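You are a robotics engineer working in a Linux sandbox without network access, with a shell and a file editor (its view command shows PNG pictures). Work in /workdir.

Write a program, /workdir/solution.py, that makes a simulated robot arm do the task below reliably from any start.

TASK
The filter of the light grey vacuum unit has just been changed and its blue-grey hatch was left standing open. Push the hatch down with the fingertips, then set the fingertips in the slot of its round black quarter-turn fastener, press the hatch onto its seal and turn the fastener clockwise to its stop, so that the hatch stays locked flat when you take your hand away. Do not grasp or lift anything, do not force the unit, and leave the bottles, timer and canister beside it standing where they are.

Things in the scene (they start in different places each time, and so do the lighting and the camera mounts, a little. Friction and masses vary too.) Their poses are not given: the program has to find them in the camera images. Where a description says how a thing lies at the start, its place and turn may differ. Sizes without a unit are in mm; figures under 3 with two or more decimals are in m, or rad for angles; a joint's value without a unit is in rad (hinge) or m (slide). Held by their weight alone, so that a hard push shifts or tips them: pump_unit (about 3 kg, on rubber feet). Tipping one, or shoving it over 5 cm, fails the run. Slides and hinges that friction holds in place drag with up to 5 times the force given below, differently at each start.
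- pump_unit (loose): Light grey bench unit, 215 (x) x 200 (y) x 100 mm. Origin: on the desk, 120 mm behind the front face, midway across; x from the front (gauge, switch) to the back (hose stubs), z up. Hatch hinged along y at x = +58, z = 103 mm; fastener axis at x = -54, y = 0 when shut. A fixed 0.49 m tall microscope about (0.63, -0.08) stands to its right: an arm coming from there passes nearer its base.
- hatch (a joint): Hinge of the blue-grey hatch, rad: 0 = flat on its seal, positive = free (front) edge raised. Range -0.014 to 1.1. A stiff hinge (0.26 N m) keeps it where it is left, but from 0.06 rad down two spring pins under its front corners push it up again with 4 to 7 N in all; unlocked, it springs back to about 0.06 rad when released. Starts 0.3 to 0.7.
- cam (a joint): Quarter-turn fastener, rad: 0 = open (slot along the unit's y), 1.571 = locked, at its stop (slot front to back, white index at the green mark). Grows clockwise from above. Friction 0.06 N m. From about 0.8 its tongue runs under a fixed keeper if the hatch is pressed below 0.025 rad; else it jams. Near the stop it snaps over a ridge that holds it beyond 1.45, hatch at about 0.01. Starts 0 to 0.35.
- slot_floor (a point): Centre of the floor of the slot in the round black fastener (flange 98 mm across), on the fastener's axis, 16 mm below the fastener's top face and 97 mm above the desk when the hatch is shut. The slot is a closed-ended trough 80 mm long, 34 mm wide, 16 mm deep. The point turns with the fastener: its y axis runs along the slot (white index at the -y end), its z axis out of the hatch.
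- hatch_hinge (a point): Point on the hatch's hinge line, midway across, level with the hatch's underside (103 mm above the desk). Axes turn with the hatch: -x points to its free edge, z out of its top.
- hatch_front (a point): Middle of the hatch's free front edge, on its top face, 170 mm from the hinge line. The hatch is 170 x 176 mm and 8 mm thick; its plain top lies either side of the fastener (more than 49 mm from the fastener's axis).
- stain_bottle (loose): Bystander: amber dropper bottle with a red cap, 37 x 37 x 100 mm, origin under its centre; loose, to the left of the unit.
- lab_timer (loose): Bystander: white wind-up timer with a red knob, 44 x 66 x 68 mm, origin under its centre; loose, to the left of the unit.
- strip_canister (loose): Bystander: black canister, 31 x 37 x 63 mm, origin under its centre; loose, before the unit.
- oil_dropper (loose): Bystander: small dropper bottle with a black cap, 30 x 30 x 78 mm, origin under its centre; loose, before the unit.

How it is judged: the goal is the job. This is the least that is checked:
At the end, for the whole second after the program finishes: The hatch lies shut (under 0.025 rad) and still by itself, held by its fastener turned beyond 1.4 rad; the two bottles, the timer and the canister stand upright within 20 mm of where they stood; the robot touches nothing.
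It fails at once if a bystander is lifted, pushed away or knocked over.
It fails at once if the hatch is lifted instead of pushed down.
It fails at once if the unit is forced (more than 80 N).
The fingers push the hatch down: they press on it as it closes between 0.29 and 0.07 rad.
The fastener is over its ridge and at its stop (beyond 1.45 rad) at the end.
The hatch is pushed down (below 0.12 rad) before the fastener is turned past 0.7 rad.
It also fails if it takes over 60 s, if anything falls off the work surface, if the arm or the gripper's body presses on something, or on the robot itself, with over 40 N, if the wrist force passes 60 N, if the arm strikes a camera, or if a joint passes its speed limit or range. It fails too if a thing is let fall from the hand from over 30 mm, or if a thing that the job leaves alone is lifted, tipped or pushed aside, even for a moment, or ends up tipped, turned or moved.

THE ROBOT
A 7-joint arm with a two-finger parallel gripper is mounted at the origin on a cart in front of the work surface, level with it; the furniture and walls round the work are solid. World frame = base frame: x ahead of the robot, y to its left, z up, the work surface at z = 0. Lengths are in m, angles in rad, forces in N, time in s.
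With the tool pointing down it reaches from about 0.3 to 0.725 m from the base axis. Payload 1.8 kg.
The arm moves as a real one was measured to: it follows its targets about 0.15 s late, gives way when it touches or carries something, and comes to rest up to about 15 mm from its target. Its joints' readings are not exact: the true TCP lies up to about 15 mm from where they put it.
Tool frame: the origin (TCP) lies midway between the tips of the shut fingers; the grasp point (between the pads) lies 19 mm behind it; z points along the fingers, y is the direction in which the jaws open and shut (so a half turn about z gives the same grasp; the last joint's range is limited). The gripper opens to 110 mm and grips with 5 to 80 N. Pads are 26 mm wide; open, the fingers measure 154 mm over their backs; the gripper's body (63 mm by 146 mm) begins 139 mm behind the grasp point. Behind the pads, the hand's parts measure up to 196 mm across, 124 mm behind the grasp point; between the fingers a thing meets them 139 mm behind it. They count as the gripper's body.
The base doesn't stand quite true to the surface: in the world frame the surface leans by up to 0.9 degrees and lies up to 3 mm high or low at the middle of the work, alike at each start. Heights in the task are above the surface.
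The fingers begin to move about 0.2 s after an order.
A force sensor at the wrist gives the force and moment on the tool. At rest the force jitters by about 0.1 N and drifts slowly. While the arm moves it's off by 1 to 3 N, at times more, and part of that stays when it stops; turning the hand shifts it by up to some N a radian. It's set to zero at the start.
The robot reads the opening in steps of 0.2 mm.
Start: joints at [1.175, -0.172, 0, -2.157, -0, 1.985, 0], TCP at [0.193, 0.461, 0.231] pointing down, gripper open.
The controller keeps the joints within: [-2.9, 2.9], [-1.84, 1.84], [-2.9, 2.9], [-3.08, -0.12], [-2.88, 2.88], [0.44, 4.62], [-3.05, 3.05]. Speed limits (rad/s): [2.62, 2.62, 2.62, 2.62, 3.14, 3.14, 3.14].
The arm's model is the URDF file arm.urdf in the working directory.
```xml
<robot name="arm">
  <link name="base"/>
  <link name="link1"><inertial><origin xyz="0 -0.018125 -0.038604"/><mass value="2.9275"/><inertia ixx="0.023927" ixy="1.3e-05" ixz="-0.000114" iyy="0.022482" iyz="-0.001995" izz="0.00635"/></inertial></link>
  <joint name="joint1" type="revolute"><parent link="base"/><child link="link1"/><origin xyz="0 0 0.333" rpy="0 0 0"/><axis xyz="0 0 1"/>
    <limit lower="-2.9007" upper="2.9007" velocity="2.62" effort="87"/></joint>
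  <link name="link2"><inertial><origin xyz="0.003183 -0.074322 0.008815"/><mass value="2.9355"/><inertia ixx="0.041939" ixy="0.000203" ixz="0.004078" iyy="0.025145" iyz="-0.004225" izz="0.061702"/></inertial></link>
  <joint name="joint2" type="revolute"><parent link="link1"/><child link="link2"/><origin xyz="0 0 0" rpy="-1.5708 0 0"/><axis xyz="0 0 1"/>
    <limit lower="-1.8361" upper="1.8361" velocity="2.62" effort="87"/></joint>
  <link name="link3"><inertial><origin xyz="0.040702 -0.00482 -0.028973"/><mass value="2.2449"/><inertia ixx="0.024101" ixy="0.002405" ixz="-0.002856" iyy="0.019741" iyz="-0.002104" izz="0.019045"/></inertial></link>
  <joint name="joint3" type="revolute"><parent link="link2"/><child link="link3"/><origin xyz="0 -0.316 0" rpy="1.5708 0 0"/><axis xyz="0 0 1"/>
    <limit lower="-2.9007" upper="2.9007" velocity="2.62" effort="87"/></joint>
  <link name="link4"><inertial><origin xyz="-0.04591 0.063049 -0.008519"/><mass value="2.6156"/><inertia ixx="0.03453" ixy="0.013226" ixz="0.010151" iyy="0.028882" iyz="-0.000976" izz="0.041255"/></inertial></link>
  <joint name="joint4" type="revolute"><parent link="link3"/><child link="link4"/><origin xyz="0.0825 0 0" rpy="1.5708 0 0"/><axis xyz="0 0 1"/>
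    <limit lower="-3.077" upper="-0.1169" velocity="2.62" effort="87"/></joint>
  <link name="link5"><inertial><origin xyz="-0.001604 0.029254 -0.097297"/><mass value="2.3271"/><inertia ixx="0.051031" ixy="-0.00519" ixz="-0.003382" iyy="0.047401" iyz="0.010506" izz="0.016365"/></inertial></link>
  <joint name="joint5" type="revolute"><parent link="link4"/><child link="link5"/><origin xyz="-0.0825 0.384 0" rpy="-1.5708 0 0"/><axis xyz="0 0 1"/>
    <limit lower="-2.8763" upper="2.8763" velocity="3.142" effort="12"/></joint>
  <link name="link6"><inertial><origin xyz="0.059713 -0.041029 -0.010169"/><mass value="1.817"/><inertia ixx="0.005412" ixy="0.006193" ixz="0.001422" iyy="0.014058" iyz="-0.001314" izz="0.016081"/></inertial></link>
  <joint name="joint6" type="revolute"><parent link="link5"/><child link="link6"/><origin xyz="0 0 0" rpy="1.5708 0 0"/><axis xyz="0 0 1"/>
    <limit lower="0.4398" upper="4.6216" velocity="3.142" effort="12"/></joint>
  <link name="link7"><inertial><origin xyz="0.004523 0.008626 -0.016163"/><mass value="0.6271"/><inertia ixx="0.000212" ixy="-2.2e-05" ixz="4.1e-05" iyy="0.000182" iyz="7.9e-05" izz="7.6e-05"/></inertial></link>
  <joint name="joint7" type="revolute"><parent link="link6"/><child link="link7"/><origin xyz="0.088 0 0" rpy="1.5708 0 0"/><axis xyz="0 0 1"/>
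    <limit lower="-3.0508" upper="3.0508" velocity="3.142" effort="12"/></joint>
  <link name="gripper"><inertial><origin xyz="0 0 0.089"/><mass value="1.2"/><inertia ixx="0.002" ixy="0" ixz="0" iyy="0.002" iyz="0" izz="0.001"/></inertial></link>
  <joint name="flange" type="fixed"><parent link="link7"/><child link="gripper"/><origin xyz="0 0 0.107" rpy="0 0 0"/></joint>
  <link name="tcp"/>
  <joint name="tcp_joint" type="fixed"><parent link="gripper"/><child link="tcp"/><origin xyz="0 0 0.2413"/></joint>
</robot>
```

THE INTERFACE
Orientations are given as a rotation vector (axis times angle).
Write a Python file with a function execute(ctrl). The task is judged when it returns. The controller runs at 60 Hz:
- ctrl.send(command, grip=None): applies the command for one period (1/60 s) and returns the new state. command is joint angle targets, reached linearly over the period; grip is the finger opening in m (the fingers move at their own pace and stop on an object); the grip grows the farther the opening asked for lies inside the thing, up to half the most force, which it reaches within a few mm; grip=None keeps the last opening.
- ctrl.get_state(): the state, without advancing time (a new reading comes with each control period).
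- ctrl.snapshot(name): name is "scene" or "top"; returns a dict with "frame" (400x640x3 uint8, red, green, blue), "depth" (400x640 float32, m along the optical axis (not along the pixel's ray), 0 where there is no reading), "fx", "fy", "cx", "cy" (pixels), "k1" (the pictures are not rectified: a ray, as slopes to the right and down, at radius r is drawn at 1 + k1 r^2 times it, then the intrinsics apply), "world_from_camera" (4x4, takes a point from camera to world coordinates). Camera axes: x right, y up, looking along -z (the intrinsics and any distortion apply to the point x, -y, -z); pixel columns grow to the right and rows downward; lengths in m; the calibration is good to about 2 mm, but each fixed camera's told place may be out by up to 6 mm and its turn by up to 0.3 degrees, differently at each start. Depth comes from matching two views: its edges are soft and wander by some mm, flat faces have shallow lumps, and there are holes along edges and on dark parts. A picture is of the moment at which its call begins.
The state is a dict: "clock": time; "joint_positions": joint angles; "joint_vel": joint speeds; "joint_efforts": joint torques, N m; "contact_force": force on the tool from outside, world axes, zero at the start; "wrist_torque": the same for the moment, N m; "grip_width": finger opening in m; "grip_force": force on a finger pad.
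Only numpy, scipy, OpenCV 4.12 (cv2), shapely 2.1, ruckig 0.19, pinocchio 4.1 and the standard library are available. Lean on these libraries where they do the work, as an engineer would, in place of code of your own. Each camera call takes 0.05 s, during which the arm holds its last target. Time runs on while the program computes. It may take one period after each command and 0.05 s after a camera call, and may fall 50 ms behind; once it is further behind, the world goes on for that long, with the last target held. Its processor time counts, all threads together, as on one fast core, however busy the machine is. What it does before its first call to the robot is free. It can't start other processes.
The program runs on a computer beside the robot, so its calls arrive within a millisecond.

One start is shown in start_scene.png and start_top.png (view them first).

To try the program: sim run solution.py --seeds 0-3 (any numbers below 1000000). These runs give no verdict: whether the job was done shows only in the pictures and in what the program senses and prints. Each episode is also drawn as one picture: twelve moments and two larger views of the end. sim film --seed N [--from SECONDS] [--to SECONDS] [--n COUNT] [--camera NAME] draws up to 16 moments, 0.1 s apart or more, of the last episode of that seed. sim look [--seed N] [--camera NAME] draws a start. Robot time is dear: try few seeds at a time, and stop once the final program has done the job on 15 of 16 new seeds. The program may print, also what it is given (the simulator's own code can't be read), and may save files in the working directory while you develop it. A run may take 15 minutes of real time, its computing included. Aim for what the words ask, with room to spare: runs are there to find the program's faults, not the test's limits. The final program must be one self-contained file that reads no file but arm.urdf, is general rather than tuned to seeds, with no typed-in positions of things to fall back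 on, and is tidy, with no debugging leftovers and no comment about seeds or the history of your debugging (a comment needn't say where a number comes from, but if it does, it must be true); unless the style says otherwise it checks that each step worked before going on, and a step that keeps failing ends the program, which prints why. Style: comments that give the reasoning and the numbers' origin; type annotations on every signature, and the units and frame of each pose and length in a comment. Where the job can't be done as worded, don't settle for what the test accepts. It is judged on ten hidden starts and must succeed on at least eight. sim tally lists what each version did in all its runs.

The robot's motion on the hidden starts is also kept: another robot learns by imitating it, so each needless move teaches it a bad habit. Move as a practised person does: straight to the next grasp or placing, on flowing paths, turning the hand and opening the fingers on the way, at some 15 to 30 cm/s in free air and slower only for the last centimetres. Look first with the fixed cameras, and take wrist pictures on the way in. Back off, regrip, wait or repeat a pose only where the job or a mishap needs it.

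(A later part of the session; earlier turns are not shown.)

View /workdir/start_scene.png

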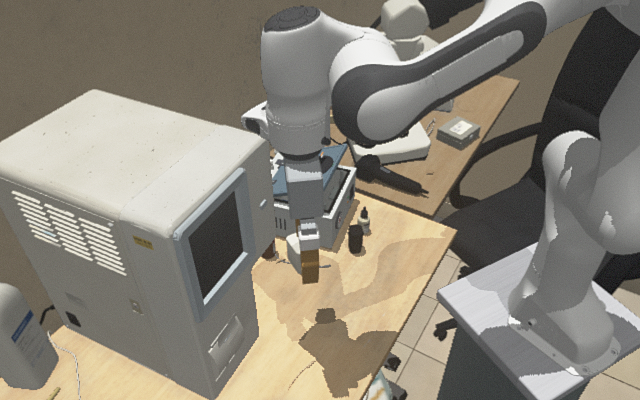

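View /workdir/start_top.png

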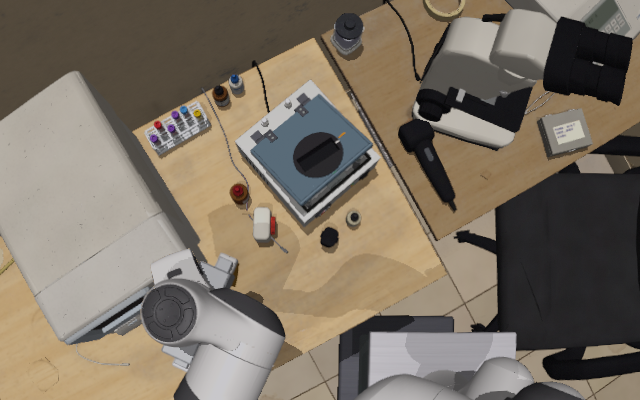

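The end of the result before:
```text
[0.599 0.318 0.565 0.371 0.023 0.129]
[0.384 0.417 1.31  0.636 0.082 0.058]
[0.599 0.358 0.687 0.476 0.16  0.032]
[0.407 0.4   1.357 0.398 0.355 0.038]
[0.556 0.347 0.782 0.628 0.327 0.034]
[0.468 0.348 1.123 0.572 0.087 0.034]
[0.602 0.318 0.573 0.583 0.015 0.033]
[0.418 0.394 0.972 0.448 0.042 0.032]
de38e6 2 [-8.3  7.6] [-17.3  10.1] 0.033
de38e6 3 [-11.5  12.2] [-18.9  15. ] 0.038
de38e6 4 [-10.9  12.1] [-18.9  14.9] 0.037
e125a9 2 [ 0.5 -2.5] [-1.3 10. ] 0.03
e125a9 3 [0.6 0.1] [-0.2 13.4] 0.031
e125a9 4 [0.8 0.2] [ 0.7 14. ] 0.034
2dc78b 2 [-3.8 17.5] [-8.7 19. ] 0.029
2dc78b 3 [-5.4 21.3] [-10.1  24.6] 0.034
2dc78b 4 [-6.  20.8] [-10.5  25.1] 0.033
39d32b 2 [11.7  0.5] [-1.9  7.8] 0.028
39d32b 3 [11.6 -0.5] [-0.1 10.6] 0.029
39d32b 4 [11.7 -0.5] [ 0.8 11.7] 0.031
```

```bash
cd /workdir; touch PROBE; sim run dev.py --seeds 0-1
```

```text
seed 0: ran (26.53 s)
  peaks (forces smoothed over 0.04 s; joint_speed as a share of its limit): {'wrist_N': 27.5, 'joint_speed': 0.41}
  printed:
    find_hatch t=0.05 Hatch(x=np.float64(0.5993828880440367), y=np.float64(0.3179561319930583), yaw=np.float64(0.5647807973553726), angle=np.float64(0.3708897065716284))
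    find_turn t=0.05 0.0231
    look_for_slot t=3.13 [0.5137 0.2615]
     in slot: depth 16.0 off [-3.2  0.6]
     PROBE across centre 0.9 play 9.3 | along centre -1.8 play 28.6
    set_in_slot t=21.17 True
    de38e6
seed 1: ran (25.35 s)
  peaks (forces smoothed over 0.04 s; joint_speed as a share of its limit): {'wrist_N': 26.13, 'joint_speed': 0.41}
  printed:
    find_hatch t=0.05 Hatch(x=np.float64(0.38431344075023505), y=np.float64(0.41694576926361715), yaw=np.float64(1.3100583862888995), angle=np.float64(0.6362750645979904))
    find_turn t=0.05 0.0818
    look_for_slot t=2.83 [0.3679 0.307 ]
     in slot: depth 15.9 off [1.2 0.5]
     PROBE across centre 1.5 play 9.5 | along centre -1.5 play 25.0
    set_in_slot t=19.97 True
    e125a9
seed 0 drawn, picture: /workdir/pics/film_14_0.png
seed 1 drawn, picture: /workdir/pics/film_14_1.png
2 run
```

```bash
cd /workdir; cat > show.py <<'E'
import pickle,sys,numpy as np
np.set_printoptions(precision=2,suppress=True,linewidth=200,floatmode='fixed',sign=' ')
R=pickle.load(open(f'data/r_{sys.argv[1]}.pkl','rb'));n=int(sys.argv[2]);tags=sys.argv[3:]
for t,l in R['log'][::n]:
    if t=='probe' or (tags and t[:4] not in tags):continue
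    print('%5.2f %s ref %6.1f %6.1f %6.1f %6.3f | at %6.1f %6.1f %6.1f %6.3f | trim %5.1f %5.1f %5.1f %6.3f | F %5.1f %5.1f %5.1f | T %5.2f %5.2f %5.2f w %.0f %.0f'%(l[0],t[:4],*(l[1:13]*([1e3,1e3,1e3,1]*3)),*l[13:19],l[19]*1e3,l[20]))
print(R.get('axis'),R.get('yaw'),R.get('seal'))
E
python show.py de38e6 5; python show.py e125a9 5 turn with
```

View /workdir/pics/film_14_0.png

```text
 0.07 push ref  192.8  461.4  229.5  1.175 | at  192.8  461.4  229.5  1.175 | trim   0.0   0.0   0.0  0.000 | F   0.1   0.0  -0.0 | T -0.00  0.00  0.00 w 110 0
 0.15 push ref  192.9  460.9  229.7  1.175 | at  192.8  461.4  229.5  1.175 | trim  -0.0  -0.0   0.0 -0.000 | F   0.0  -0.0   0.1 | T -0.03  0.00  0.00 w 110 0
 0.23 push ref  193.5  458.1  230.6  1.175 | at  192.7  461.3  229.4  1.175 | trim  -0.0   0.0   0.0 -0.000 | F  -0.1  -0.1  -0.1 | T -0.01  0.00  0.00 w 110 0
 0.32 push ref  195.7  451.3  232.8  1.173 | at  192.7  461.3  229.3  1.175 | trim   0.0  -0.1   0.1 -0.000 | F  -0.0  -0.0   0.1 | T  0.01 -0.01  0.00 w 96 0
 0.40 push ref  200.5  440.4  236.2  1.167 | at  193.3  460.9  229.1  1.174 | trim   0.2  -0.9   0.5  0.000 | F  -0.9   0.7   0.1 | T  0.08  0.10  0.00 w 65 0
 0.48 push ref  209.6  426.4  240.2  1.152 | at  196.5  457.9  229.4  1.166 | trim   0.5  -3.3   1.6  0.001 | F  -1.0   1.5  -0.5 | T  0.22  0.14 -0.00 w 31 0
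 0.57 push ref  224.0  411.2  243.9  1.124 | at  203.8  448.9  231.6  1.154 | trim   0.6  -7.3   3.4  0.003 | F  -1.5   2.6  -1.7 | T  0.26  0.18 -0.01 w 6 0
 0.65 push ref  242.3  397.2  246.5  1.084 | at  216.3  432.6  236.7  1.135 | trim   0.4 -11.9   5.4  0.006 | F  -1.8   2.5  -0.6 | T  0.19  0.19 -0.01 w 1 0
 0.73 push ref  262.3  385.3  247.9  1.035 | at  233.9  411.5  244.1  1.108 | trim  -0.3 -15.0   6.6  0.008 | F  -1.5   0.0  -0.0 | T  0.05  0.08 -0.01 w 1 0
 0.82 push ref  283.4  375.3  248.2  0.980 | at  254.1  389.8  251.4  1.070 | trim  -1.4 -15.0   6.2  0.008 | F  -0.9  -0.9   1.1 | T -0.13 -0.05  0.01 w 1 0
 0.90 push ref  305.1  366.7  247.6  0.920 | at  274.0  371.9  256.1  1.024 | trim  -2.7 -13.2   4.3  0.006 | F   0.2  -2.0   0.9 | T -0.20 -0.10 -0.00 w 1 0
 0.98 push ref  327.1  359.3  246.1  0.859 | at  291.2  357.9  256.7  0.976 | trim  -3.4  -9.4   1.5  0.001 | F   0.0  -1.5   0.8 | T -0.20 -0.05 -0.00 w 1 0
 1.07 push ref  349.4  352.8  243.8  0.797 | at  305.8  346.3  253.0  0.934 | trim  -2.2  -4.3  -1.1 -0.008 | F  -0.6  -0.4   0.4 | T -0.22  0.08  0.01 w 1 0
 1.15 push ref  371.8  347.0  240.5  0.737 | at  323.3  340.1  247.6  0.881 | trim   1.2   1.5  -2.6 -0.022 | F  -0.4  -1.1  -0.1 | T -0.18  0.11 -0.01 w 1 0
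 1.23 push ref  394.1  341.7  236.2  0.682 | at  345.2  338.6  242.4  0.818 | trim   5.6   6.4  -3.0 -0.038 | F  -0.6  -0.4  -0.3 | T -0.10  0.11  0.00 w 1 0
 1.32 push ref  416.2  336.8  230.7  0.633 | at  370.6  339.2  237.7  0.749 | trim   9.6   9.6  -2.7 -0.050 | F  -1.2  -0.3  -0.4 | T -0.03  0.06 -0.01 w 1 0
 1.40 push ref  437.7  332.2  223.5  0.593 | at  397.8  339.5  232.6  0.681 | trim  12.4  10.7  -2.3 -0.050 | F   0.3   1.2  -0.1 | T  0.03 -0.01 -0.01 w 1 0
 1.48 push ref  456.2  327.7  214.5  0.565 | at  424.8  338.0  226.3  0.624 | trim  13.4  10.2  -1.7 -0.050 | F   1.3   0.6   1.0 | T  0.04 -0.08 -0.01 w 1 0
 1.57 push ref  468.8  323.6  204.2  0.550 | at  449.5  334.4  218.0  0.579 | trim  12.9   9.0  -1.1 -0.050 | F   1.2   0.2   0.6 | T  0.04 -0.18 -0.01 w 1 0
 1.65 push ref  473.6  319.9  193.9  0.544 | at  469.1  329.2  207.5  0.548 | trim  11.1   7.8  -0.3 -0.049 | F   2.7   0.3   1.2 | T -0.00 -0.30  0.00 w 1 0
 1.73 push ref  472.8  317.3  186.2  0.542 | at  481.2  323.8  195.7  0.529 | trim   8.4   6.9   0.9 -0.044 | F   3.5  -0.3  -0.1 | T -0.04 -0.38  0.01 w 1 0
 1.82 push ref  469.9  315.2  180.5  0.542 | at  484.4  320.0  185.1  0.520 | trim   6.4   6.6   1.8 -0.040 | F   2.3  -1.1  -1.7 | T -0.10 -0.29 -0.01 w 1 0
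 1.90 push ref  466.8  313.3  174.9  0.542 | at  481.7  319.2  179.1  0.521 | trim   6.4   6.6   1.8 -0.040 | F   1.1  -1.0  -0.4 | T -0.07 -0.09  0.00 w 1 0
 1.98 push ref  463.9  311.4  169.2  0.542 | at  477.1  320.0  175.4  0.522 | trim   6.4   6.6   1.8 -0.040 | F   0.7  -0.0   0.2 | T  0.08 -0.09 -0.02 w 1 0
 2.07 push ref  461.3  309.8  163.3  0.542 | at  473.0  319.7  171.3  0.523 | trim   6.4   6.6   1.8 -0.040 | F   0.6  -0.1   0.1 | T  0.09 -0.08 -0.01 w 1 0
 2.15 push ref  458.9  308.2  157.3  0.542 | at  469.7  317.7  166.0  0.523 | trim   6.4   6.6   1.8 -0.040 | F   0.5  -0.2  -0.1 | T  0.01 -0.11  0.00 w 1 0
 2.23 push ref  456.7  306.9  151.1  0.542 | at  466.7  315.7  159.8  0.523 | trim   6.4   6.6   1.8 -0.040 | F   0.9   0.2   1.8 | T  0.20 -0.30 -0.01 w 1 2
 2.32 push ref  454.9  305.7  144.8  0.542 | at  465.7  315.0  155.2  0.523 | trim   6.4   6.6   1.8 -0.040 | F   0.7   0.7   3.9 | T  0.20 -0.05 -0.03 w 1 2
 2.40 push ref  453.3  304.7  138.4  0.542 | at  464.4  314.1  151.0  0.523 | trim   6.4   6.6   1.8 -0.040 | F   1.0   0.9   3.5 | T  0.40 -0.13 -0.03 w 1 2
 2.48 push ref  451.9  303.8  131.9  0.542 | at  463.1  313.3  145.8  0.523 | trim   6.4   6.6   1.8 -0.040 | F   0.9   1.0   3.7 | T  0.50 -0.16 -0.04 w 1 2
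 2.57 push ref  450.9  303.2  125.3  0.542 | at  461.7  312.5  139.7  0.523 | trim   6.4   6.6   1.8 -0.040 | F   1.8   1.3   3.5 | T  0.58 -0.33 -0.03 w 1 2
 2.65 push ref  450.1  302.7  118.7  0.542 | at  460.5  311.7  133.6  0.523 | trim   6.4   6.6   1.8 -0.040 | F   2.2   1.6   3.2 | T  0.64 -0.45 -0.03 w 1 2
 2.73 push ref  449.5  302.3  112.1  0.542 | at  459.4  310.9  128.0  0.523 | trim   6.4   6.6   1.8 -0.040 | F   2.5   1.6   2.8 | T  0.58 -0.57 -0.02 w 1 2
 2.82 push ref  449.5  302.3  105.6  0.542 | at  458.9  310.6  123.3  0.523 | trim   6.4   6.6   1.8 -0.040 | F   1.3   1.1   8.5 | T  0.45 -0.16 -0.02 w 1 5
 2.90 push ref  449.5  302.3  100.3  0.542 | at  458.6  310.4  120.6  0.523 | trim   6.4   6.6   1.8 -0.040 | F   1.3   1.0  10.2 | T  0.49 -0.14 -0.03 w 1 5
 2.98 push ref  449.5  302.3   95.7  0.542 | at  458.4  310.3  117.9  0.523 | trim   6.4   6.6   1.8 -0.040 | F   1.0   0.9  11.7 | T  0.45 -0.06 -0.01 w 1 6
 3.07 push ref  449.5  302.3   91.6  0.542 | at  458.3  310.3  114.7  0.523 | trim   6.4   6.6   1.8 -0.040 | F   0.4   0.9  14.7 | T  0.39  0.10 -0.02 w 1 8
 3.20 set_ ref  449.5  302.3   91.2  0.542 | at  458.3  310.4  114.1  0.523 | trim   6.4   6.6   1.8 -0.040 | F  -1.6  -1.1  21.8 | T -0.23  0.79 -0.00 w 1 11
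 3.28 set_ ref  449.5  302.3   93.0  0.542 | at  458.3  310.4  114.1  0.523 | trim   6.4   6.6   1.8 -0.040 | F  -1.5  -0.9  21.9 | T -0.23  0.82 -0.01 w 1 11
 3.37 set_ ref  449.5  302.3   98.8  0.542 | at  458.3  310.4  114.1  0.523 | trim   6.4   6.6   1.8 -0.040 | F  -1.4  -1.0  21.7 | T -0.21  0.81 -0.00 w 1 11
 3.45 set_ ref  449.7  302.2  109.1  0.542 | at  458.4  310.5  114.5  0.523 | trim   6.4   6.6   1.8 -0.040 | F  -1.3  -1.0  16.7 | T -0.22  0.75 -0.01 w 1 8
 3.53 set_ ref  451.0  301.3  121.9  0.542 | at  458.7  310.7  115.2  0.523 | trim   6.4   6.6   1.8 -0.040 | F  -1.0  -0.9   8.9 | T -0.23  0.63  0.00 w 1 5
 3.62 set_ ref  457.2  297.4  132.6  0.542 | at  459.1  310.9  116.4  0.523 | trim   5.2   5.4   1.0 -0.038 | F  -0.3  -0.5  -0.0 | T -0.06  0.19 -0.00 w 1 0
 3.70 set_ ref  467.7  290.7  136.9  0.542 | at  461.6  310.9  119.7  0.521 | trim   2.2   2.3   1.7 -0.032 | F  -0.4   0.6  -0.9 | T  0.12  0.10 -0.01 w 1 0
 3.78 set_ ref  478.9  283.6  138.7  0.542 | at  467.5  307.0  126.2  0.510 | trim  -0.6  -1.5   4.5 -0.023 | F  -0.2   0.9   0.2 | T  0.19  0.08 -0.00 w 1 0
 3.87 set_ ref  490.1  276.5  139.0  0.542 | at  476.0  297.4  133.5  0.502 | trim  -2.3  -5.4   6.9 -0.011 | F   0.6   0.9  -0.0 | T  0.11  0.06 -0.00 w 20 0
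 3.95 set_ ref  501.0  269.6  137.6  0.542 | at  486.0  283.9  139.5  0.503 | trim  -3.4  -7.7   7.6  0.002 | F   0.6   0.1   0.3 | T -0.02  0.01 -0.01 w 37 0
 4.03 set_ ref  509.3  264.3  134.3  0.542 | at  495.9  270.1  143.1  0.510 | trim  -4.1  -7.9   6.9  0.014 | F   0.8  -0.7   1.0 | T -0.10 -0.08 -0.01 w 39 0
 4.12 set_ ref  513.1  261.9  130.2  0.542 | at  503.6  258.8  143.9  0.520 | trim  -4.2  -6.0   5.0  0.023 | F   1.6  -2.2   1.1 | T -0.21 -0.10 -0.01 w 40 0
 4.20 set_ ref  513.7  261.5  127.5  0.542 | at  507.4  252.2  140.9  0.531 | trim  -3.5  -2.8   2.4  0.029 | F   1.8  -2.4   1.3 | T -0.26 -0.13 -0.02 w 40 0
 4.28 set_ ref  513.7  261.5  126.9  0.542 | at  507.1  251.4  134.6  0.541 | trim  -1.8   0.8   1.3  0.031 | F   1.0  -1.2   0.2 | T -0.16 -0.07 -0.00 w 40 0
 4.37 set_ ref  513.7  261.5  126.9  0.542 | at  505.7  254.6  127.9  0.549 | trim   0.6   3.8   1.3  0.030 | F  -0.0  -0.6  -1.1 | T -0.06  0.03  0.00 w 40 0
 4.45 set_ ref  513.7  261.5  126.9  0.542 | at  506.5  259.5  124.3  0.556 | trim   3.3   5.5   1.3  0.026 | F   0.4   0.2  -1.3 | T  0.01  0.02 -0.00 w 40 0
 4.53 set_ ref  513.7  261.5  126.9  0.542 | at  509.9  263.9  124.1  0.560 | trim   5.3   5.5   1.3  0.021 | F   0.6   0.7  -0.7 | T  0.07 -0.01  0.00 w 40 0
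 4.62 set_ ref  513.7  261.5  126.2  0.542 | at  514.2  266.3  125.3  0.560 | trim   6.0   4.3   1.3  0.015 | F   0.9  -0.4   0.1 | T  0.01 -0.10  0.01 w 40 0
 4.70 set_ ref  513.7  261.5  126.2  0.542 | at  516.9  267.4  126.1  0.560 | trim   5.4   2.6   1.3  0.009 | F   0.8  -0.0   0.4 | T  0.03 -0.09 -0.00 w 40 0
 4.78 set_ ref  513.7  261.5  126.2  0.542 | at  517.6  266.9  125.8  0.558 | trim   4.2   0.6   1.3  0.003 | F   0.0  -0.4  -0.5 | T -0.05  0.06  0.01 w 40 0
 4.87 set_ ref  513.7  261.5  126.2  0.542 | at  518.2  265.5  125.5  0.556 | trim   2.8  -1.0   1.3 -0.002 | F   0.6  -0.4  -0.1 | T -0.02 -0.03 -0.01 w 40 0
 4.95 set_ ref  513.7  261.5  126.2  0.542 | at  519.0  264.0  125.5  0.553 | trim   1.2  -2.2   1.3 -0.007 | F   0.7  -0.3  -0.2 | T -0.04 -0.04  0.00 w 40 0
 5.03 set_ ref  513.7  261.5  126.2  0.542 | at  519.4  262.9  125.4  0.551 | trim  -0.6  -2.9   1.3 -0.010 | F   0.8  -0.5   0.0 | T -0.04 -0.07 -0.01 w 40 0
 5.12 set_ ref  513.7  261.5  126.2  0.542 | at  519.0  262.3  124.8  0.550 | trim  -2.4  -3.3   1.3 -0.013 | F   0.6  -0.4   0.0 | T -0.04 -0.06 -0.01 w 40 0
 5.20 set_ ref  513.7  261.5  126.2  0.542 | at  517.8  261.7  123.7  0.550 | trim  -4.0  -3.5   1.3 -0.016 | F   0.7  -0.7  -0.2 | T -0.05 -0.05 -0.01 w 40 0
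 5.28 set_ ref  513.7  261.5  126.1  0.542 | at  516.6  261.1  122.5  0.550 | trim  -5.3  -3.5   1.3 -0.019 | F   0.9  -0.6  -0.2 | T -0.04 -0.06  0.01 w 40 0
 5.37 set_ ref  513.7  261.5  123.9  0.542 | at  515.5  260.5  121.9  0.548 | trim  -6.1  -3.2   1.3 -0.021 | F   0.8  -0.3  -0.1 | T -0.02 -0.05 -0.01 w 40 0
 5.45 set_ ref  513.7  261.5  119.2  0.542 | at  514.3  259.9  121.5  0.545 | trim  -6.5  -2.9   1.3 -0.023 | F   0.7  -0.3   0.4 | T -0.03 -0.08 -0.00 w 40 0
 5.53 set_ ref  513.7  261.5  114.2  0.542 | at  512.4  259.0  120.0  0.543 | trim  -6.5  -2.2   1.3 -0.024 | F   1.0  -0.3   0.6 | T  0.01 -0.11 -0.02 w 40 0
 5.62 set_ ref  513.7  261.5  109.2  0.542 | at  509.4  257.6  117.1  0.541 | trim  -5.6  -1.2   1.3 -0.024 | F   1.8   0.4   1.9 | T  0.28 -0.60 -0.01 w 40 2
 5.70 set_ ref  513.7  261.5  104.2  0.542 | at  510.6  258.5  115.7  0.539 | trim  -4.3  -0.0   1.3 -0.023 | F   2.8   0.5   1.7 | T  0.31 -0.73 -0.05 w 40 1
 5.78 set_ ref  513.7  261.5   99.2  0.542 | at  510.8  259.3  112.8  0.538 | trim  -3.2   0.9   1.3 -0.022 | F   2.8   0.3   1.9 | T  0.34 -0.72 -0.07 w 40 1
 5.87 set_ ref  513.7  261.5   94.2  0.542 | at  510.8  259.9  107.9  0.538 | trim  -2.3   1.5   1.3 -0.021 | F   2.3   0.2   1.4 | T  0.28 -0.58 -0.05 w 40 1
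 5.95 set_ ref  513.7  261.5   89.2  0.542 | at  510.8  260.3  102.5  0.539 | trim  -1.7   1.8   1.3 -0.020 | F   0.4  -1.4  12.3 | T -0.55  0.28  0.00 w 40 7
 6.03 set_ ref  513.7  261.5   84.2  0.542 | at  510.8  260.3  101.7  0.539 | trim  -1.7   1.8   1.3 -0.020 | F  -0.7  -1.6  13.1 | T -0.60  0.49  0.01 w 40 6
 6.12 set_ ref  513.7  261.5   79.2  0.542 | at  510.7  260.3  101.6  0.539 | trim  -1.7   1.8   1.3 -0.020 | F  -0.6  -1.6  14.3 | T -0.55  0.43 -0.00 w 40 7
 6.20 set_ ref  513.7  261.5   74.6  0.542 | at  510.7  260.3  100.5  0.539 | trim  -1.7   1.8   1.3 -0.020 | F  -1.5  -2.1  20.5 | T -0.70  0.81 -0.00 w 40 11
 6.28 set_ ref  513.7  261.5   73.4  0.542 | at  510.8  260.3  100.2  0.539 | trim  -1.7   1.8   1.3 -0.020 | F  -2.7  -2.6  23.9 | T -0.93  1.23  0.00 w 40 12
21.20 turn ref  513.7  261.5   70.5  0.542 | at  511.1  259.5  100.1  0.534 | trim  -1.1  -3.0   3.7 -0.029 | F  -2.9  -0.8  24.7 | T -0.31  1.30 -0.02 w 40 12
21.28 turn ref  513.7  261.5   70.3  0.536 | at  511.1  259.5  100.0  0.534 | trim  -1.1  -3.0   3.7 -0.029 | F  -3.0  -0.8  25.5 | T -0.33  1.36 -0.01 w 40 13
21.37 turn ref  513.7  261.5   70.2  0.513 | at  511.1  259.5  100.0  0.533 | trim  -1.1  -3.0   3.7 -0.029 | F  -3.1  -0.8  25.6 | T -0.32  1.36  0.00 w 40 13
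21.45 turn ref  513.7  261.5   70.1  0.462 | at  511.1  259.5  100.0  0.525 | trim  -1.1  -3.0   3.7 -0.029 | F  -3.0  -0.8  25.6 | T -0.31  1.37  0.07 w 40 13
21.53 turn ref  513.7  261.5   70.0  0.384 | at  511.3  259.6  100.0  0.503 | trim  -1.1  -3.0   3.7 -0.029 | F  -3.0  -0.3  25.3 | T -0.19  1.24  0.18 w 40 13
21.62 turn ref  513.7  261.5   69.8  0.285 | at  511.9  259.9  100.1  0.458 | trim  -1.1  -3.0   3.7 -0.029 | F  -2.1  -0.1  24.7 | T -0.09  1.05  0.22 w 40 12
21.70 turn ref  513.7  261.5   69.5  0.177 | at  512.8  260.4  100.1  0.389 | trim  -1.1  -3.0   3.7 -0.029 | F  -1.4  -0.8  24.4 | T -0.13  0.76  0.27 w 40 13
21.78 turn ref  513.7  261.5   69.3  0.068 | at  513.3  260.6  100.1  0.300 | trim  -1.1  -3.0   3.7 -0.029 | F  -1.5   0.0  25.4 | T -0.06  0.98  0.28 w 40 13
21.87 turn ref  513.7  261.5   69.2 -0.040 | at  513.4  260.7  100.1  0.201 | trim  -1.1  -3.0   3.7 -0.029 | F  -1.6   0.0  25.7 | T  0.21  1.06  0.28 w 40 13
21.95 turn ref  513.7  261.5   69.1 -0.148 | at  513.5  260.9  100.1  0.097 | trim  -1.1  -3.0   3.7 -0.029 | F  -1.7   0.1  25.3 | T  0.21  1.04  0.27 w 40 14
22.03 turn ref  513.7  261.5   69.0 -0.257 | at  513.6  261.0  100.1 -0.010 | trim  -1.1  -3.0   3.7 -0.029 | F  -2.0  -0.0  25.5 | T  0.27  1.01  0.27 w 40 14
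22.12 turn ref  513.7  261.5   68.9 -0.365 | at  513.7  261.1  100.1 -0.117 | trim  -1.1  -3.0   3.7 -0.029 | F  -1.4  -0.6  25.2 | T  0.33  0.99  0.27 w 40 14
22.20 turn ref  513.7  261.5   68.6 -0.473 | at  513.9  261.3  100.1 -0.225 | trim  -1.1  -3.0   3.7 -0.029 | F  -1.7  -0.3  24.9 | T  0.36  0.96  0.26 w 40 14
22.28 turn ref  513.7  261.5   68.5 -0.582 | at  514.0  261.4  100.1 -0.333 | trim  -1.1  -3.0   3.7 -0.029 | F  -1.7  -0.5  25.4 | T  0.37  0.91  0.27 w 40 14
22.37 turn ref  513.7  261.5   68.4 -0.690 | at  514.2  261.5  100.1 -0.442 | trim  -1.1  -3.0   3.7 -0.029 | F  -1.7   0.0  25.3 | T  0.36  0.86  0.27 w 40 14
22.45 turn ref  513.7  261.5   68.3 -0.795 | at  514.4  261.5  100.1 -0.550 | trim  -1.1  -3.0   3.7 -0.029 | F  -1.5  -0.7  25.5 | T  0.31  0.78  0.27 w 40 14
22.53 turn ref  513.7  261.5   68.2 -0.884 | at  514.6  261.6  100.1 -0.658 | trim  -1.1  -3.0   3.7 -0.029 | F  -1.3  -1.4  25.5 | T  0.17  0.67  0.27 w 40 14
22.62 turn ref  513.7  261.5   68.1 -0.946 | at  514.7  261.7  100.1 -0.759 | trim  -1.1  -3.0   3.7 -0.029 | F  -1.8  -2.3  25.8 | T -0.00  0.53  0.25 w 40 14
22.70 turn ref  513.7  261.5   68.0 -0.983 | at  514.8  261.8  100.1 -0.846 | trim  -1.1  -3.0   3.7 -0.029 | F  -0.8  -2.6  25.9 | T -0.19  0.40  0.26 w 40 15
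22.78 turn ref  513.7  261.5   68.0 -1.006 | at  514.9  261.8  100.1 -0.912 | trim  -1.1  -3.0   3.7 -0.029 | F  -0.7  -3.4  25.3 | T -0.34  0.31  0.25 w 40 15
22.87 turn ref  513.7  261.5   67.9 -1.027 | at  515.0  261.8  100.1 -0.957 | trim  -1.1  -3.0   3.7 -0.029 | F  -0.3  -2.6  25.5 | T -0.28  0.32  0.25 w 40 15
22.95 turn ref  513.7  261.5   67.8 -1.048 | at  515.1  261.8  100.1 -0.989 | trim  -1.1  -3.0   3.7 -0.029 | F  -1.0  -2.9  25.7 | T -0.27  0.32  0.26 w 40 15
23.03 turn ref  513.7  261.5   67.8 -1.069 | at  515.1  261.8  100.1 -1.015 | trim  -1.1  -3.0   3.7 -0.029 | F  -1.0  -3.1  25.9 | T -0.29  0.31  0.25 w 40 15
23.12 turn ref  513.7  261.5   67.8 -1.090 | at  515.2  261.8  100.1 -1.038 | trim  -1.1  -3.0   3.7 -0.029 | F  -0.8  -3.0  25.8 | T -0.29  0.30  0.25 w 40 15
23.20 turn ref  513.7  261.5   67.7 -1.110 | at  515.2  261.7  100.1 -1.060 | trim  -1.1  -3.0   3.7 -0.029 | F  -1.1  -2.9  25.8 | T -0.28  0.30  0.25 w 40 15
23.28 turn ref  513.7  261.5   67.7 -1.131 | at  515.2  261.7  100.1 -1.081 | trim  -1.1  -3.0   3.7 -0.029 | F  -0.9  -3.3  25.8 | T -0.27  0.29  0.26 w 40 15
23.37 turn ref  513.7  261.5   67.7 -1.152 | at  515.3  261.7  100.1 -1.102 | trim  -1.1  -3.0   3.7 -0.029 | F  -0.6  -3.0  26.0 | T -0.28  0.28  0.26 w 40 15
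23.45 turn ref  513.7  261.5   67.7 -1.173 | at  515.3  261.7  100.1 -1.123 | trim  -1.1  -3.0   3.7 -0.029 | F  -0.9  -3.2  25.9 | T -0.28  0.26  0.26 w 40 15
23.53 turn ref  513.7  261.5   67.6 -1.194 | at  515.3  261.7  100.1 -1.144 | trim  -1.1  -3.0   3.7 -0.029 | F  -0.7  -2.9  25.6 | T -0.29  0.26  0.25 w 40 15
23.62 turn ref  513.7  261.5   67.6 -1.215 | at  515.3  261.6  100.0 -1.163 | trim  -1.1  -3.0   3.7 -0.029 | F  -0.8  -3.6  26.3 | T -0.40  0.31  0.45 w 40 16
23.70 turn ref  513.7  261.5   67.7 -1.235 | at  515.4  261.5  100.0 -1.179 | trim  -1.1  -3.0   3.7 -0.029 | F  -1.4  -4.1  26.8 | T -0.56  0.35  0.59 w 40 18
23.78 turn ref  513.7  261.5   67.9 -1.256 | at  515.6  261.2  100.0 -1.196 | trim  -1.1  -3.0   3.7 -0.029 | F  -0.9  -4.1  27.1 | T -0.63  0.42  0.60 w 40 18
23.87 turn ref  513.7  261.5   68.1 -1.277 | at  515.6  261.1  100.0 -1.213 | trim  -1.1  -3.0   3.7 -0.029 | F  -1.4  -4.5  27.0 | T -0.70  0.42  0.85 w 40 22
23.95 turn ref  513.7  261.5   68.3 -1.298 | at  515.6  261.0  100.0 -1.227 | trim  -1.1  -3.0   3.7 -0.029 | F  -1.0  -4.7  27.0 | T -0.76  0.42  1.08 w 40 25
24.03 with ref  513.7  261.5   68.4 -1.310 | at  515.6  261.0  100.0 -1.239 | trim  -1.1  -3.0   3.7 -0.029 | F  -1.4  -4.8  26.9 | T -0.82  0.40  1.30 w 40 29
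24.12 with ref  513.7  261.5   69.4 -1.310 | at  515.7  261.0  100.0 -1.250 | trim  -1.1  -3.0   3.7 -0.029 | F  -1.5  -4.5  27.4 | T -0.77  0.54  1.53 w 40 33
24.20 with ref  513.7  261.5   73.8 -1.310 | at  515.7  261.0  100.0 -1.253 | trim  -1.1  -3.0   3.7 -0.029 | F  -1.6  -4.6  27.3 | T -0.73  0.54  1.60 w 40 34
24.28 with ref  513.7  261.5   82.9 -1.307 | at  515.7  261.0  100.2 -1.254 | trim  -1.1  -3.0   3.7 -0.029 | F  -1.2  -4.4  24.6 | T -0.75  0.42  1.57 w 40 33
24.37 with ref  513.7  261.5   96.5 -1.299 | at  515.9  261.1  100.6 -1.254 | trim  -1.1  -3.0   3.7 -0.029 | F  -1.0  -4.2  17.0 | T -0.64  0.24  1.52 w 40 32
24.45 with ref  513.7  261.5  112.7 -1.286 | at  516.1  261.2  101.3 -1.254 | trim  -1.1  -3.0   3.7 -0.029 | F  -0.5  -4.2   6.1 | T -0.58 -0.01  1.32 w 40 28
24.53 with ref  513.7  261.5  129.4 -1.269 | at  516.3  261.2  102.9 -1.254 | trim  -1.8  -2.9   1.8 -0.041 | F  -0.1  -4.2  -0.4 | T -0.59 -0.11  1.17 w 40 26
24.62 with ref  513.7  261.5  146.0 -1.254 | at  516.1  261.1  108.0 -1.255 | trim  -2.6  -2.8   3.4 -0.050 | F   1.1  -1.9  -8.8 | T -0.16 -0.45  0.59 w 40 13
24.70 with ref  513.7  261.5  161.5 -1.242 | at  516.3  261.3  117.8 -1.264 | trim  -3.4  -2.7   8.3 -0.050 | F  -0.5  -2.8  -4.6 | T -0.27 -0.08  0.03 w 40 1
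24.78 with ref  513.7  261.5  173.6 -1.236 | at  518.7  262.6  138.8 -1.270 | trim  -4.6  -2.8  14.1 -0.046 | F  -0.1  -2.0  -1.6 | T -0.05 -0.17 -0.02 w 40 0
24.87 with ref  513.7  261.5  180.9 -1.235 | at  519.8  263.2  165.9 -1.270 | trim  -6.5  -3.2  15.0 -0.038 | F   0.9  -1.5   0.5 | T -0.03 -0.20 -0.03 w 40 0
24.95 with ref  513.7  261.5  183.7 -1.235 | at  517.7  262.2  189.4 -1.270 | trim  -8.3  -3.7  13.4 -0.027 | F   0.9  -1.8   2.9 | T -0.07 -0.16 -0.02 w 40 0
25.03 with ref  513.7  261.5  184.1 -1.235 | at  513.4  260.5  201.6 -1.270 | trim  -9.1  -3.7   8.2 -0.015 | F  -0.1  -2.6   2.3 | T -0.15 -0.00 -0.00 w 40 0
25.12 with ref  513.7  261.5  184.1 -1.235 | at  510.0  259.6  202.3 -1.268 | trim  -9.1  -3.7   8.2 -0.015 | F   1.2  -1.8   1.8 | T  0.02 -0.31 -0.03 w 40 0
[ 0.51  0.26] 0.5416627217510741 0.1141314820282408
20.03 turn ref  367.9  307.0   69.1  1.227 | at  362.7  306.1   99.9  1.223 | trim  -7.3  -3.9   5.7 -0.025 | F  -3.7   0.4  25.1 | T  0.05  1.31 -0.01 w 40 13
20.12 turn ref  367.9  307.0   68.9  1.215 | at  362.7  306.2   99.8  1.223 | trim  -7.3  -3.9   5.7 -0.025 | F  -3.8   0.4  25.5 | T  0.01  1.35 -0.02 w 40 13
20.20 turn ref  367.9  307.0   68.8  1.180 | at  362.7  306.2   99.8  1.221 | trim  -7.3  -3.9   5.7 -0.025 | F  -3.8   0.5  25.8 | T  0.02  1.35  0.01 w 40 13
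20.28 turn ref  367.9  307.0   68.7  1.117 | at  362.7  306.2   99.8  1.208 | trim  -7.3  -3.9   5.7 -0.025 | F  -4.0   0.7  25.5 | T  0.09  1.38  0.14 w 40 13
20.37 turn ref  367.9  307.0   68.6  1.027 | at  362.7  306.4   99.8  1.177 | trim  -7.3  -3.9   5.7 -0.025 | F  -4.0   0.7  25.7 | T  0.19  1.44  0.17 w 40 13
20.45 turn ref  367.9  307.0   68.5  0.922 | at  362.7  306.7   99.8  1.120 | trim  -7.3  -3.9   5.7 -0.025 | F  -3.5   1.2  25.0 | T  0.27  1.42  0.19 w 40 13
20.53 turn ref  367.9  307.0   68.3  0.814 | at  362.6  307.2   99.8  1.040 | trim  -7.3  -3.9   5.7 -0.025 | F  -3.8   1.6  25.7 | T  0.39  1.41  0.18 w 40 13
20.62 turn ref  367.9  307.0   68.2  0.705 | at  362.6  307.8   99.8  0.945 | trim  -7.3  -3.9   5.7 -0.025 | F  -4.5   1.2  24.8 | T  0.56  1.47  0.19 w 40 13
20.70 turn ref  367.9  307.0   68.0  0.597 | at  362.7  308.5   99.9  0.843 | trim  -7.3  -3.9   5.7 -0.025 | F  -3.6   2.0  25.4 | T  0.70  1.45  0.18 w 40 12
20.78 turn ref  367.9  307.0   67.8  0.489 | at  362.9  309.1   99.9  0.738 | trim  -7.3  -3.9   5.7 -0.025 | F  -4.1   2.1  25.1 | T  0.86  1.42  0.17 w 40 12
20.87 turn ref  367.9  307.0   67.6  0.380 | at  363.1  309.8   99.9  0.631 | trim  -7.3  -3.9   5.7 -0.025 | F  -4.5   2.0  24.5 | T  0.99  1.41  0.17 w 40 12
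20.95 turn ref  367.9  307.0   67.3  0.272 | at  363.4  310.5   99.9  0.523 | trim  -7.3  -3.9   5.7 -0.025 | F  -4.3   2.5  24.5 | T  1.10  1.37  0.18 w 40 12
21.03 turn ref  367.9  307.0   67.0  0.164 | at  363.7  311.1   99.9  0.415 | trim  -7.3  -3.9   5.7 -0.025 | F  -4.1   3.2  24.9 | T  1.20  1.33  0.17 w 40 12
21.12 turn ref  367.9  307.0   66.8  0.055 | at  364.1  311.6   99.9  0.307 | trim  -7.3  -3.9   5.7 -0.025 | F  -4.1   3.7  25.0 | T  1.30  1.28  0.19 w 40 13
21.20 turn ref  367.9  307.0   66.5 -0.049 | at  364.6  312.2   99.9  0.198 | trim  -7.3  -3.9   5.7 -0.025 | F  -4.3   4.0  24.6 | T  1.36  1.18  0.18 w 40 13
21.28 turn ref  367.9  307.0   66.3 -0.138 | at  365.1  312.6   99.9  0.090 | trim  -7.3  -3.9   5.7 -0.025 | F  -3.5   3.7  24.8 | T  1.39  1.09  0.18 w 40 13
21.37 turn ref  367.9  307.0   66.1 -0.201 | at  365.6  313.1   99.9 -0.011 | trim  -7.3  -3.9   5.7 -0.025 | F  -3.2   3.0  25.5 | T  1.28  0.85  0.17 w 40 13
21.45 turn ref  367.9  307.0   66.0 -0.238 | at  366.1  313.4   99.9 -0.098 | trim  -7.3  -3.9   5.7 -0.025 | F  -2.4   2.4  25.8 | T  1.02  0.56  0.17 w 40 13
21.53 turn ref  367.9  307.0   65.9 -0.261 | at  366.4  313.7   99.9 -0.164 | trim  -7.3  -3.9   5.7 -0.025 | F  -2.1   2.1  25.8 | T  0.75  0.25  0.17 w 40 13
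21.62 turn ref  367.9  307.0   65.9 -0.282 | at  366.7  313.8   99.9 -0.209 | trim  -7.3  -3.9   5.7 -0.025 | F  -1.8   1.7  25.6 | T  0.70  0.18  0.17 w 40 13
21.70 turn ref  367.9  307.0   65.8 -0.303 | at  366.9  313.9   99.9 -0.241 | trim  -7.3  -3.9   5.7 -0.025 | F  -1.6   1.9  25.9 | T  0.74  0.18  0.17 w 40 13
21.78 turn ref  367.9  307.0   65.8 -0.323 | at  367.0  314.0   99.9 -0.267 | trim  -7.3  -3.9   5.7 -0.025 | F  -1.4   2.1  25.7 | T  0.76  0.17  0.17 w 40 13
21.87 turn ref  367.9  307.0   65.8 -0.344 | at  367.1  314.0   99.9 -0.289 | trim  -7.3  -3.9   5.7 -0.025 | F  -1.4   1.6  26.0 | T  0.63  0.06  0.26 w 40 13
21.95 turn ref  367.9  307.0   65.7 -0.365 | at  367.3  313.9   99.9 -0.309 | trim  -7.3  -3.9   5.7 -0.025 | F  -1.2   1.8  25.6 | T  0.64  0.06  0.32 w 40 13
22.03 turn ref  367.9  307.0   65.7 -0.386 | at  367.6  313.7   99.9 -0.328 | trim  -7.3  -3.9   5.7 -0.025 | F  -0.7   1.6  25.5 | T  0.57 -0.11  0.36 w 40 14
22.12 turn ref  367.9  307.0   65.6 -0.407 | at  368.0  313.5   99.9 -0.347 | trim  -7.3  -3.9   5.7 -0.025 | F  -0.4   1.5  25.7 | T  0.48 -0.17  0.39 w 40 14
22.20 turn ref  367.9  307.0   65.5 -0.428 | at  368.4  313.3   99.9 -0.367 | trim  -7.3  -3.9   5.7 -0.025 | F  -0.2   1.1  26.0 | T  0.44 -0.26  0.40 w 40 15
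22.28 turn ref  367.9  307.0   65.5 -0.448 | at  368.7  313.1   99.9 -0.388 | trim  -7.3  -3.9   5.7 -0.025 | F   0.2   0.8  26.0 | T  0.32 -0.37  0.41 w 40 15
22.37 turn ref  367.9  307.0   65.5 -0.469 | at  369.1  312.9   99.9 -0.408 | trim  -7.3  -3.9   5.7 -0.025 | F   0.2   0.7  25.8 | T  0.28 -0.48  0.42 w 40 16
22.45 turn ref  367.9  307.0   65.5 -0.490 | at  369.5  312.7   99.9 -0.429 | trim  -7.3  -3.9   5.7 -0.025 | F   0.8   0.4  25.7 | T  0.19 -0.58  0.42 w 40 16
22.53 turn ref  367.9  307.0   65.5 -0.511 | at  369.9  312.4   99.9 -0.449 | trim  -7.3  -3.9   5.7 -0.025 | F   0.8   0.4  26.0 | T  0.15 -0.62  0.47 w 40 17
22.62 turn ref  367.9  307.0   65.5 -0.532 | at  370.0  312.4   99.9 -0.467 | trim  -7.3  -3.9   5.7 -0.025 | F   1.1   0.1  26.1 | T  0.05 -0.70  0.70 w 40 20
22.70 turn ref  367.9  307.0   65.5 -0.553 | at  370.1  312.3   99.9 -0.481 | trim  -7.3  -3.9   5.7 -0.025 | F   1.0  -0.1  25.9 | T  0.05 -0.72  0.93 w 40 23
22.78 turn ref  367.9  307.0   65.5 -0.573 | at  370.1  312.3   99.9 -0.494 | trim  -7.3  -3.9   5.7 -0.025 | F   1.2  -0.2  26.1 | T -0.11 -0.77  1.17 w 40 27
22.87 with ref  367.9  307.0   65.7 -0.578 | at  370.1  312.3   99.9 -0.506 | trim  -7.3  -3.9   5.7 -0.025 | F   1.4  -0.4  26.1 | T -0.16 -0.81  1.43 w 40 31
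22.95 with ref  367.9  307.0   67.6 -0.578 | at  370.1  312.3   99.9 -0.513 | trim  -7.3  -3.9   5.7 -0.025 | F   1.4   0.2  26.2 | T -0.04 -0.80  1.58 w 40 34
23.03 with ref  367.9  307.0   73.7 -0.577 | at  370.1  312.3   99.9 -0.515 | trim  -7.3  -3.9   5.7 -0.025 | F   1.2  -0.0  25.8 | T -0.05 -0.81  1.62 w 40 34
23.12 with ref  367.9  307.0   84.5 -0.572 | at  370.3  312.4  100.1 -0.515 | trim  -7.3  -3.9   5.7 -0.025 | F   0.8  -0.3  22.7 | T -0.16 -0.65  1.62 w 40 34
23.20 with ref  367.9  307.0   99.4 -0.561 | at  370.4  312.6  100.6 -0.515 | trim  -7.3  -3.9   5.7 -0.025 | F   1.3  -0.3  13.1 | T -0.24 -0.83  1.49 w 40 31
23.28 with ref  367.9  307.0  115.9 -0.546 | at  370.6  312.7  101.4 -0.515 | trim  -7.4  -4.3   4.8 -0.029 | F   2.5   0.8   1.0 | T  0.13 -1.35  1.27 w 40 28
23.37 with ref  367.9  307.0  132.6 -0.529 | at  370.7  312.6  104.2 -0.514 | trim  -8.3  -6.2   2.8 -0.045 | F   3.3   1.1  -4.5 | T  0.18 -1.48  1.14 w 40 27
23.45 with ref  367.9  307.0  149.2 -0.513 | at  369.3  311.2  109.8 -0.519 | trim  -9.1  -7.9   4.9 -0.050 | F   2.2   1.2  -8.1 | T  0.20 -1.36  0.40 w 40 10
23.53 with ref  367.9  307.0  164.2 -0.502 | at  368.7  309.3  122.4 -0.530 | trim  -9.5  -9.0  10.0 -0.050 | F  -0.9  -0.0  -3.3 | T  0.04 -0.05 -0.01 w 40 0
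23.62 with ref  367.9  307.0  175.3 -0.498 | at  367.5  307.6  144.6 -0.533 | trim  -9.6  -9.5  15.0 -0.045 | F  -0.7   0.0  -1.1 | T  0.05 -0.06 -0.01 w 40 0
23.70 with ref  367.9  307.0  181.7 -0.496 | at  366.4  306.6  170.9 -0.533 | trim  -9.3  -9.6  15.0 -0.035 | F  -0.9   1.0   0.9 | T  0.05 -0.06  0.00 w 40 0
23.78 with ref  367.9  307.0  183.8 -0.496 | at  364.4  305.0  192.0 -0.533 | trim  -8.6  -9.2  12.7 -0.024 | F  -0.9  -0.1   3.5 | T  0.01 -0.03 -0.02 w 40 0
23.87 with ref  367.9  307.0  184.0 -0.496 | at  362.2  303.2  201.8 -0.533 | trim  -7.4  -8.5   8.5 -0.014 | F  -2.1  -0.4   2.3 | T -0.10  0.06 -0.01 w 40 0
23.95 with ref  367.9  307.0  184.0 -0.496 | at  360.9  302.1  201.3 -0.531 | trim  -7.4  -8.5   8.5 -0.014 | F  -1.4   0.5   1.4 | T -0.03 -0.01 -0.00 w 40 0
[ 0.37  0.31] 1.2282928579885821 0.11402298870075761
```

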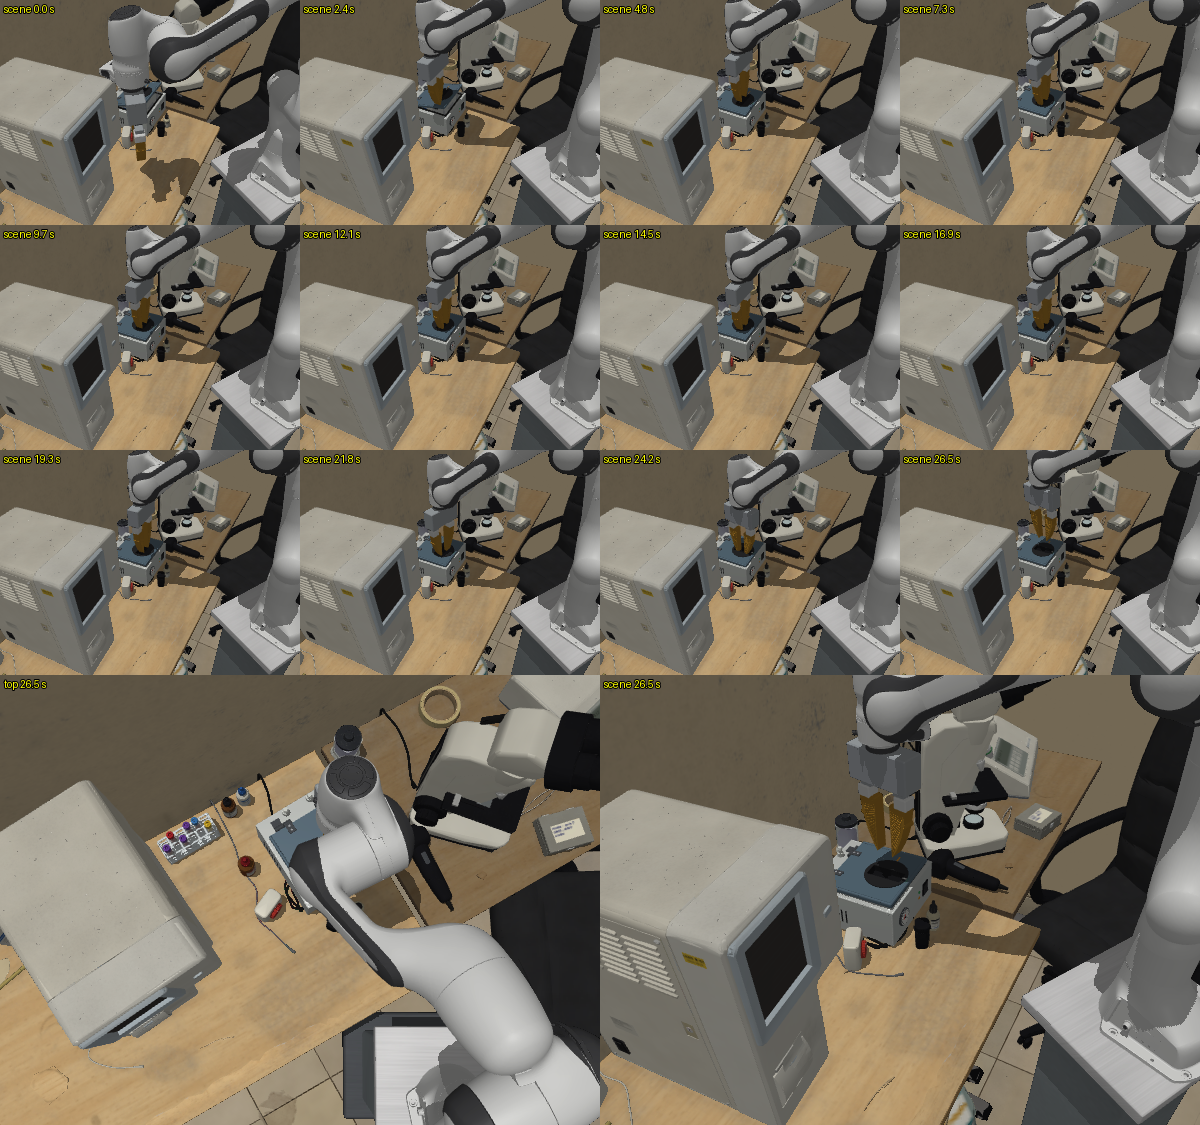

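```bash
cd /workdir; cat > ident.py <<'E'
import pickle,numpy as np,pinocchio as pin
from scipy.signal import savgol_filter as sg
np.set_printoptions(precision=3,suppress=True,linewidth=200)
m=pin.buildModelFromUrdf('arm.urdf');d=m.createData();f=m.getFrameId('tcp');m.gravity.linear=np.zeros(3)
runs=[]
for h in "de38e6 e125a9 2dc78b 39d32b".split():
    L=pickle.load(open(f'data/e1_{h}.pkl','rb'))['log'];runs.append((L[:,0],L[:,20:27],L[:,27:34],L[:,19]))
for h in "de38e6 e125a9".split():
    L=np.array([l for t,l in pickle.load(open(f'data/r_{h}.pkl','rb'))['log']]);runs.append((L[:,0],L[:,21:28],L[:,28:35],L[:,20]))
for fr in('tcp','gripper'):
 f=m.getFrameId(fr)
 for dl in(0,1,2,3,4):
  A=[];b=[]
  for t,c,q,g in runs:
    v=sg(q,7,3,deriv=1,delta=1/60,axis=0);a=sg(q,7,3,deriv=2,delta=1/60,axis=0)
    for i in range(8,len(t)-4):
        if t[i+3]-t[i-6]>9.5/60 or g[i-4:i+4].max()>.05:continue
        e=c[i-dl]-q[i];tau=pin.rnea(m,d,q[i],v[i],a[i]).copy();J=pin.computeFrameJacobian(m,d,q[i],f,pin.LOCAL_WORLD_ALIGNED)
        Jl,Ja=J[:3].T@J[:3],J[3:].T@J[3:]
        X=np.c_[np.diag(e),-np.diag(v[i]),-np.diag(np.sign(v[i])),-np.diag(a[i]),Jl@e,Ja@e,-Jl@v[i],-Ja@v[i],np.eye(7)]
        k=abs(v[i])>.015;A.append(X[k]);b.append(tau[k])
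  A=np.vstack(A);b=np.concatenate(b)
  # scale fixed by j7 stiffness prior-free: armature free, so anchor on rigid inertia
  A[:,21:28]*=1e-9
  w=np.linalg.lstsq(A,b,rcond=1e-7)[0];print(fr,dl,np.std(A@w-b).round(3),b.std().round(2));print('  Kq',w[:7],'Dq',w[7:14],'\n  f',w[14:21],'KxDx',w[28:32],'bias',w[32:])
E
python ident.py
```

```text
tcp 0 0.42 1.08
  Kq [ 30.959  45.067 105.683 -19.001  -0.     26.722  -1.765] Dq [ 7.469  6.786  1.36   0.215 -0.     2.793 -0.431] 
  f [ 0.516  0.784  0.828 -0.214 -0.     1.32   0.032] KxDx [259.335   2.436  17.44    0.577] bias [ 0.279  0.601 -0.359 -0.219  0.    -0.045  0.038]
tcp 1 0.405 1.08
  Kq [ 45.459  51.155 110.889 -19.657  -0.     30.613  -0.698] Dq [ 8.819  7.365  1.939  0.523  0.     3.057 -0.224] 
  f [ 0.621  0.837  0.792 -0.214 -0.     1.416  0.026] KxDx [282.276   1.307  16.819   0.343] bias [ 0.332  0.695 -0.466 -0.224  0.    -0.011  0.027]
tcp 2 0.396 1.08
  Kq [ 63.789  58.509 115.775 -20.138  -0.     34.842   0.625] Dq [10.126  7.974  2.49   0.89  -0.     3.28  -0.008] 
  f [ 0.752  0.9    0.754 -0.208 -0.     1.511  0.014] KxDx [307.845  -0.297  15.883   0.065] bias [ 0.4    0.804 -0.572 -0.228  0.     0.029  0.014]
tcp 3 0.4 1.08
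  Kq [ 82.987  67.321 120.293 -20.39   -0.     39.386   1.938] Dq [10.913  8.583  2.989  1.317  0.     3.44   0.183] 
  f [ 0.895  0.973  0.717 -0.194  0.     1.603 -0.009] KxDx [336.777  -2.461  14.602  -0.263] bias [ 0.471  0.93  -0.676 -0.234  0.     0.075 -0.004]
tcp 4 0.42 1.08
  Kq [ 93.92   77.767 124.536 -20.318  -0.     44.061   2.72 ] Dq [10.372  9.152  3.349  1.793  0.     3.499  0.31 ] 
  f [ 0.991  1.059  0.684 -0.171 -0.     1.687 -0.056] KxDx [368.687  -5.234  12.869  -0.652] bias [ 0.506  1.074 -0.778 -0.239  0.     0.126 -0.026]
gripper 0 0.292 1.08
  Kq [-13.187  11.27   48.092  -1.255   0.     11.719  -7.934] Dq [ 0.402  2.862 -0.191  0.943 -0.     1.253 -1.365] 
  f [ 0.288  0.741  0.96   0.362 -0.     0.506  0.056] KxDx [395.949   9.608  36.398   1.722] bias [ 0.07   0.693  0.538 -0.496  0.    -0.073  0.065]
gripper 1 0.245 1.08
  Kq [-8.018 12.243 48.272  0.693 -0.    13.369 -8.211] Dq [ 1.022  3.142  0.073  1.403 -0.     1.333 -1.252] 
  f [ 0.346  0.78   0.887  0.417 -0.     0.559  0.062] KxDx [445.719  10.382  37.419   1.671] bias [ 0.077  0.805  0.431 -0.547  0.    -0.069  0.059]
gripper 2 0.195 1.08
  Kq [ 0.68  13.564 47.522  3.575  0.    15.309 -8.235] Dq [ 1.835  3.481  0.263  1.979  0.     1.4   -1.088] 
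  f [ 0.433  0.827  0.808  0.49  -0.     0.616  0.069] KxDx [503.461  11.084  37.878   1.581] bias [ 0.096  0.936  0.315 -0.605  0.    -0.063  0.051]
gripper 3 0.143 1.08
  Kq [13.35  15.332 45.635  7.672  0.    17.603 -8.05 ] Dq [ 2.717  3.893  0.416  2.675 -0.     1.447 -0.886] 
  f [0.553 0.882 0.726 0.587 0.    0.68  0.078] KxDx [570.601  11.687  37.506   1.445] bias [ 0.13   1.088  0.194 -0.671  0.    -0.055  0.04 ]
gripper 4 0.104 1.08
  Kq [27.58  17.751 42.501 13.119  0.    20.316 -8.083] Dq [ 3.281  4.39   0.524  3.451  0.     1.462 -0.689] 
  f [ 0.693  0.948  0.644  0.71  -0.     0.748  0.076] KxDx [647.923  12.096  35.949   1.234] bias [ 0.166  1.267  0.072 -0.748  0.    -0.045  0.026]
```

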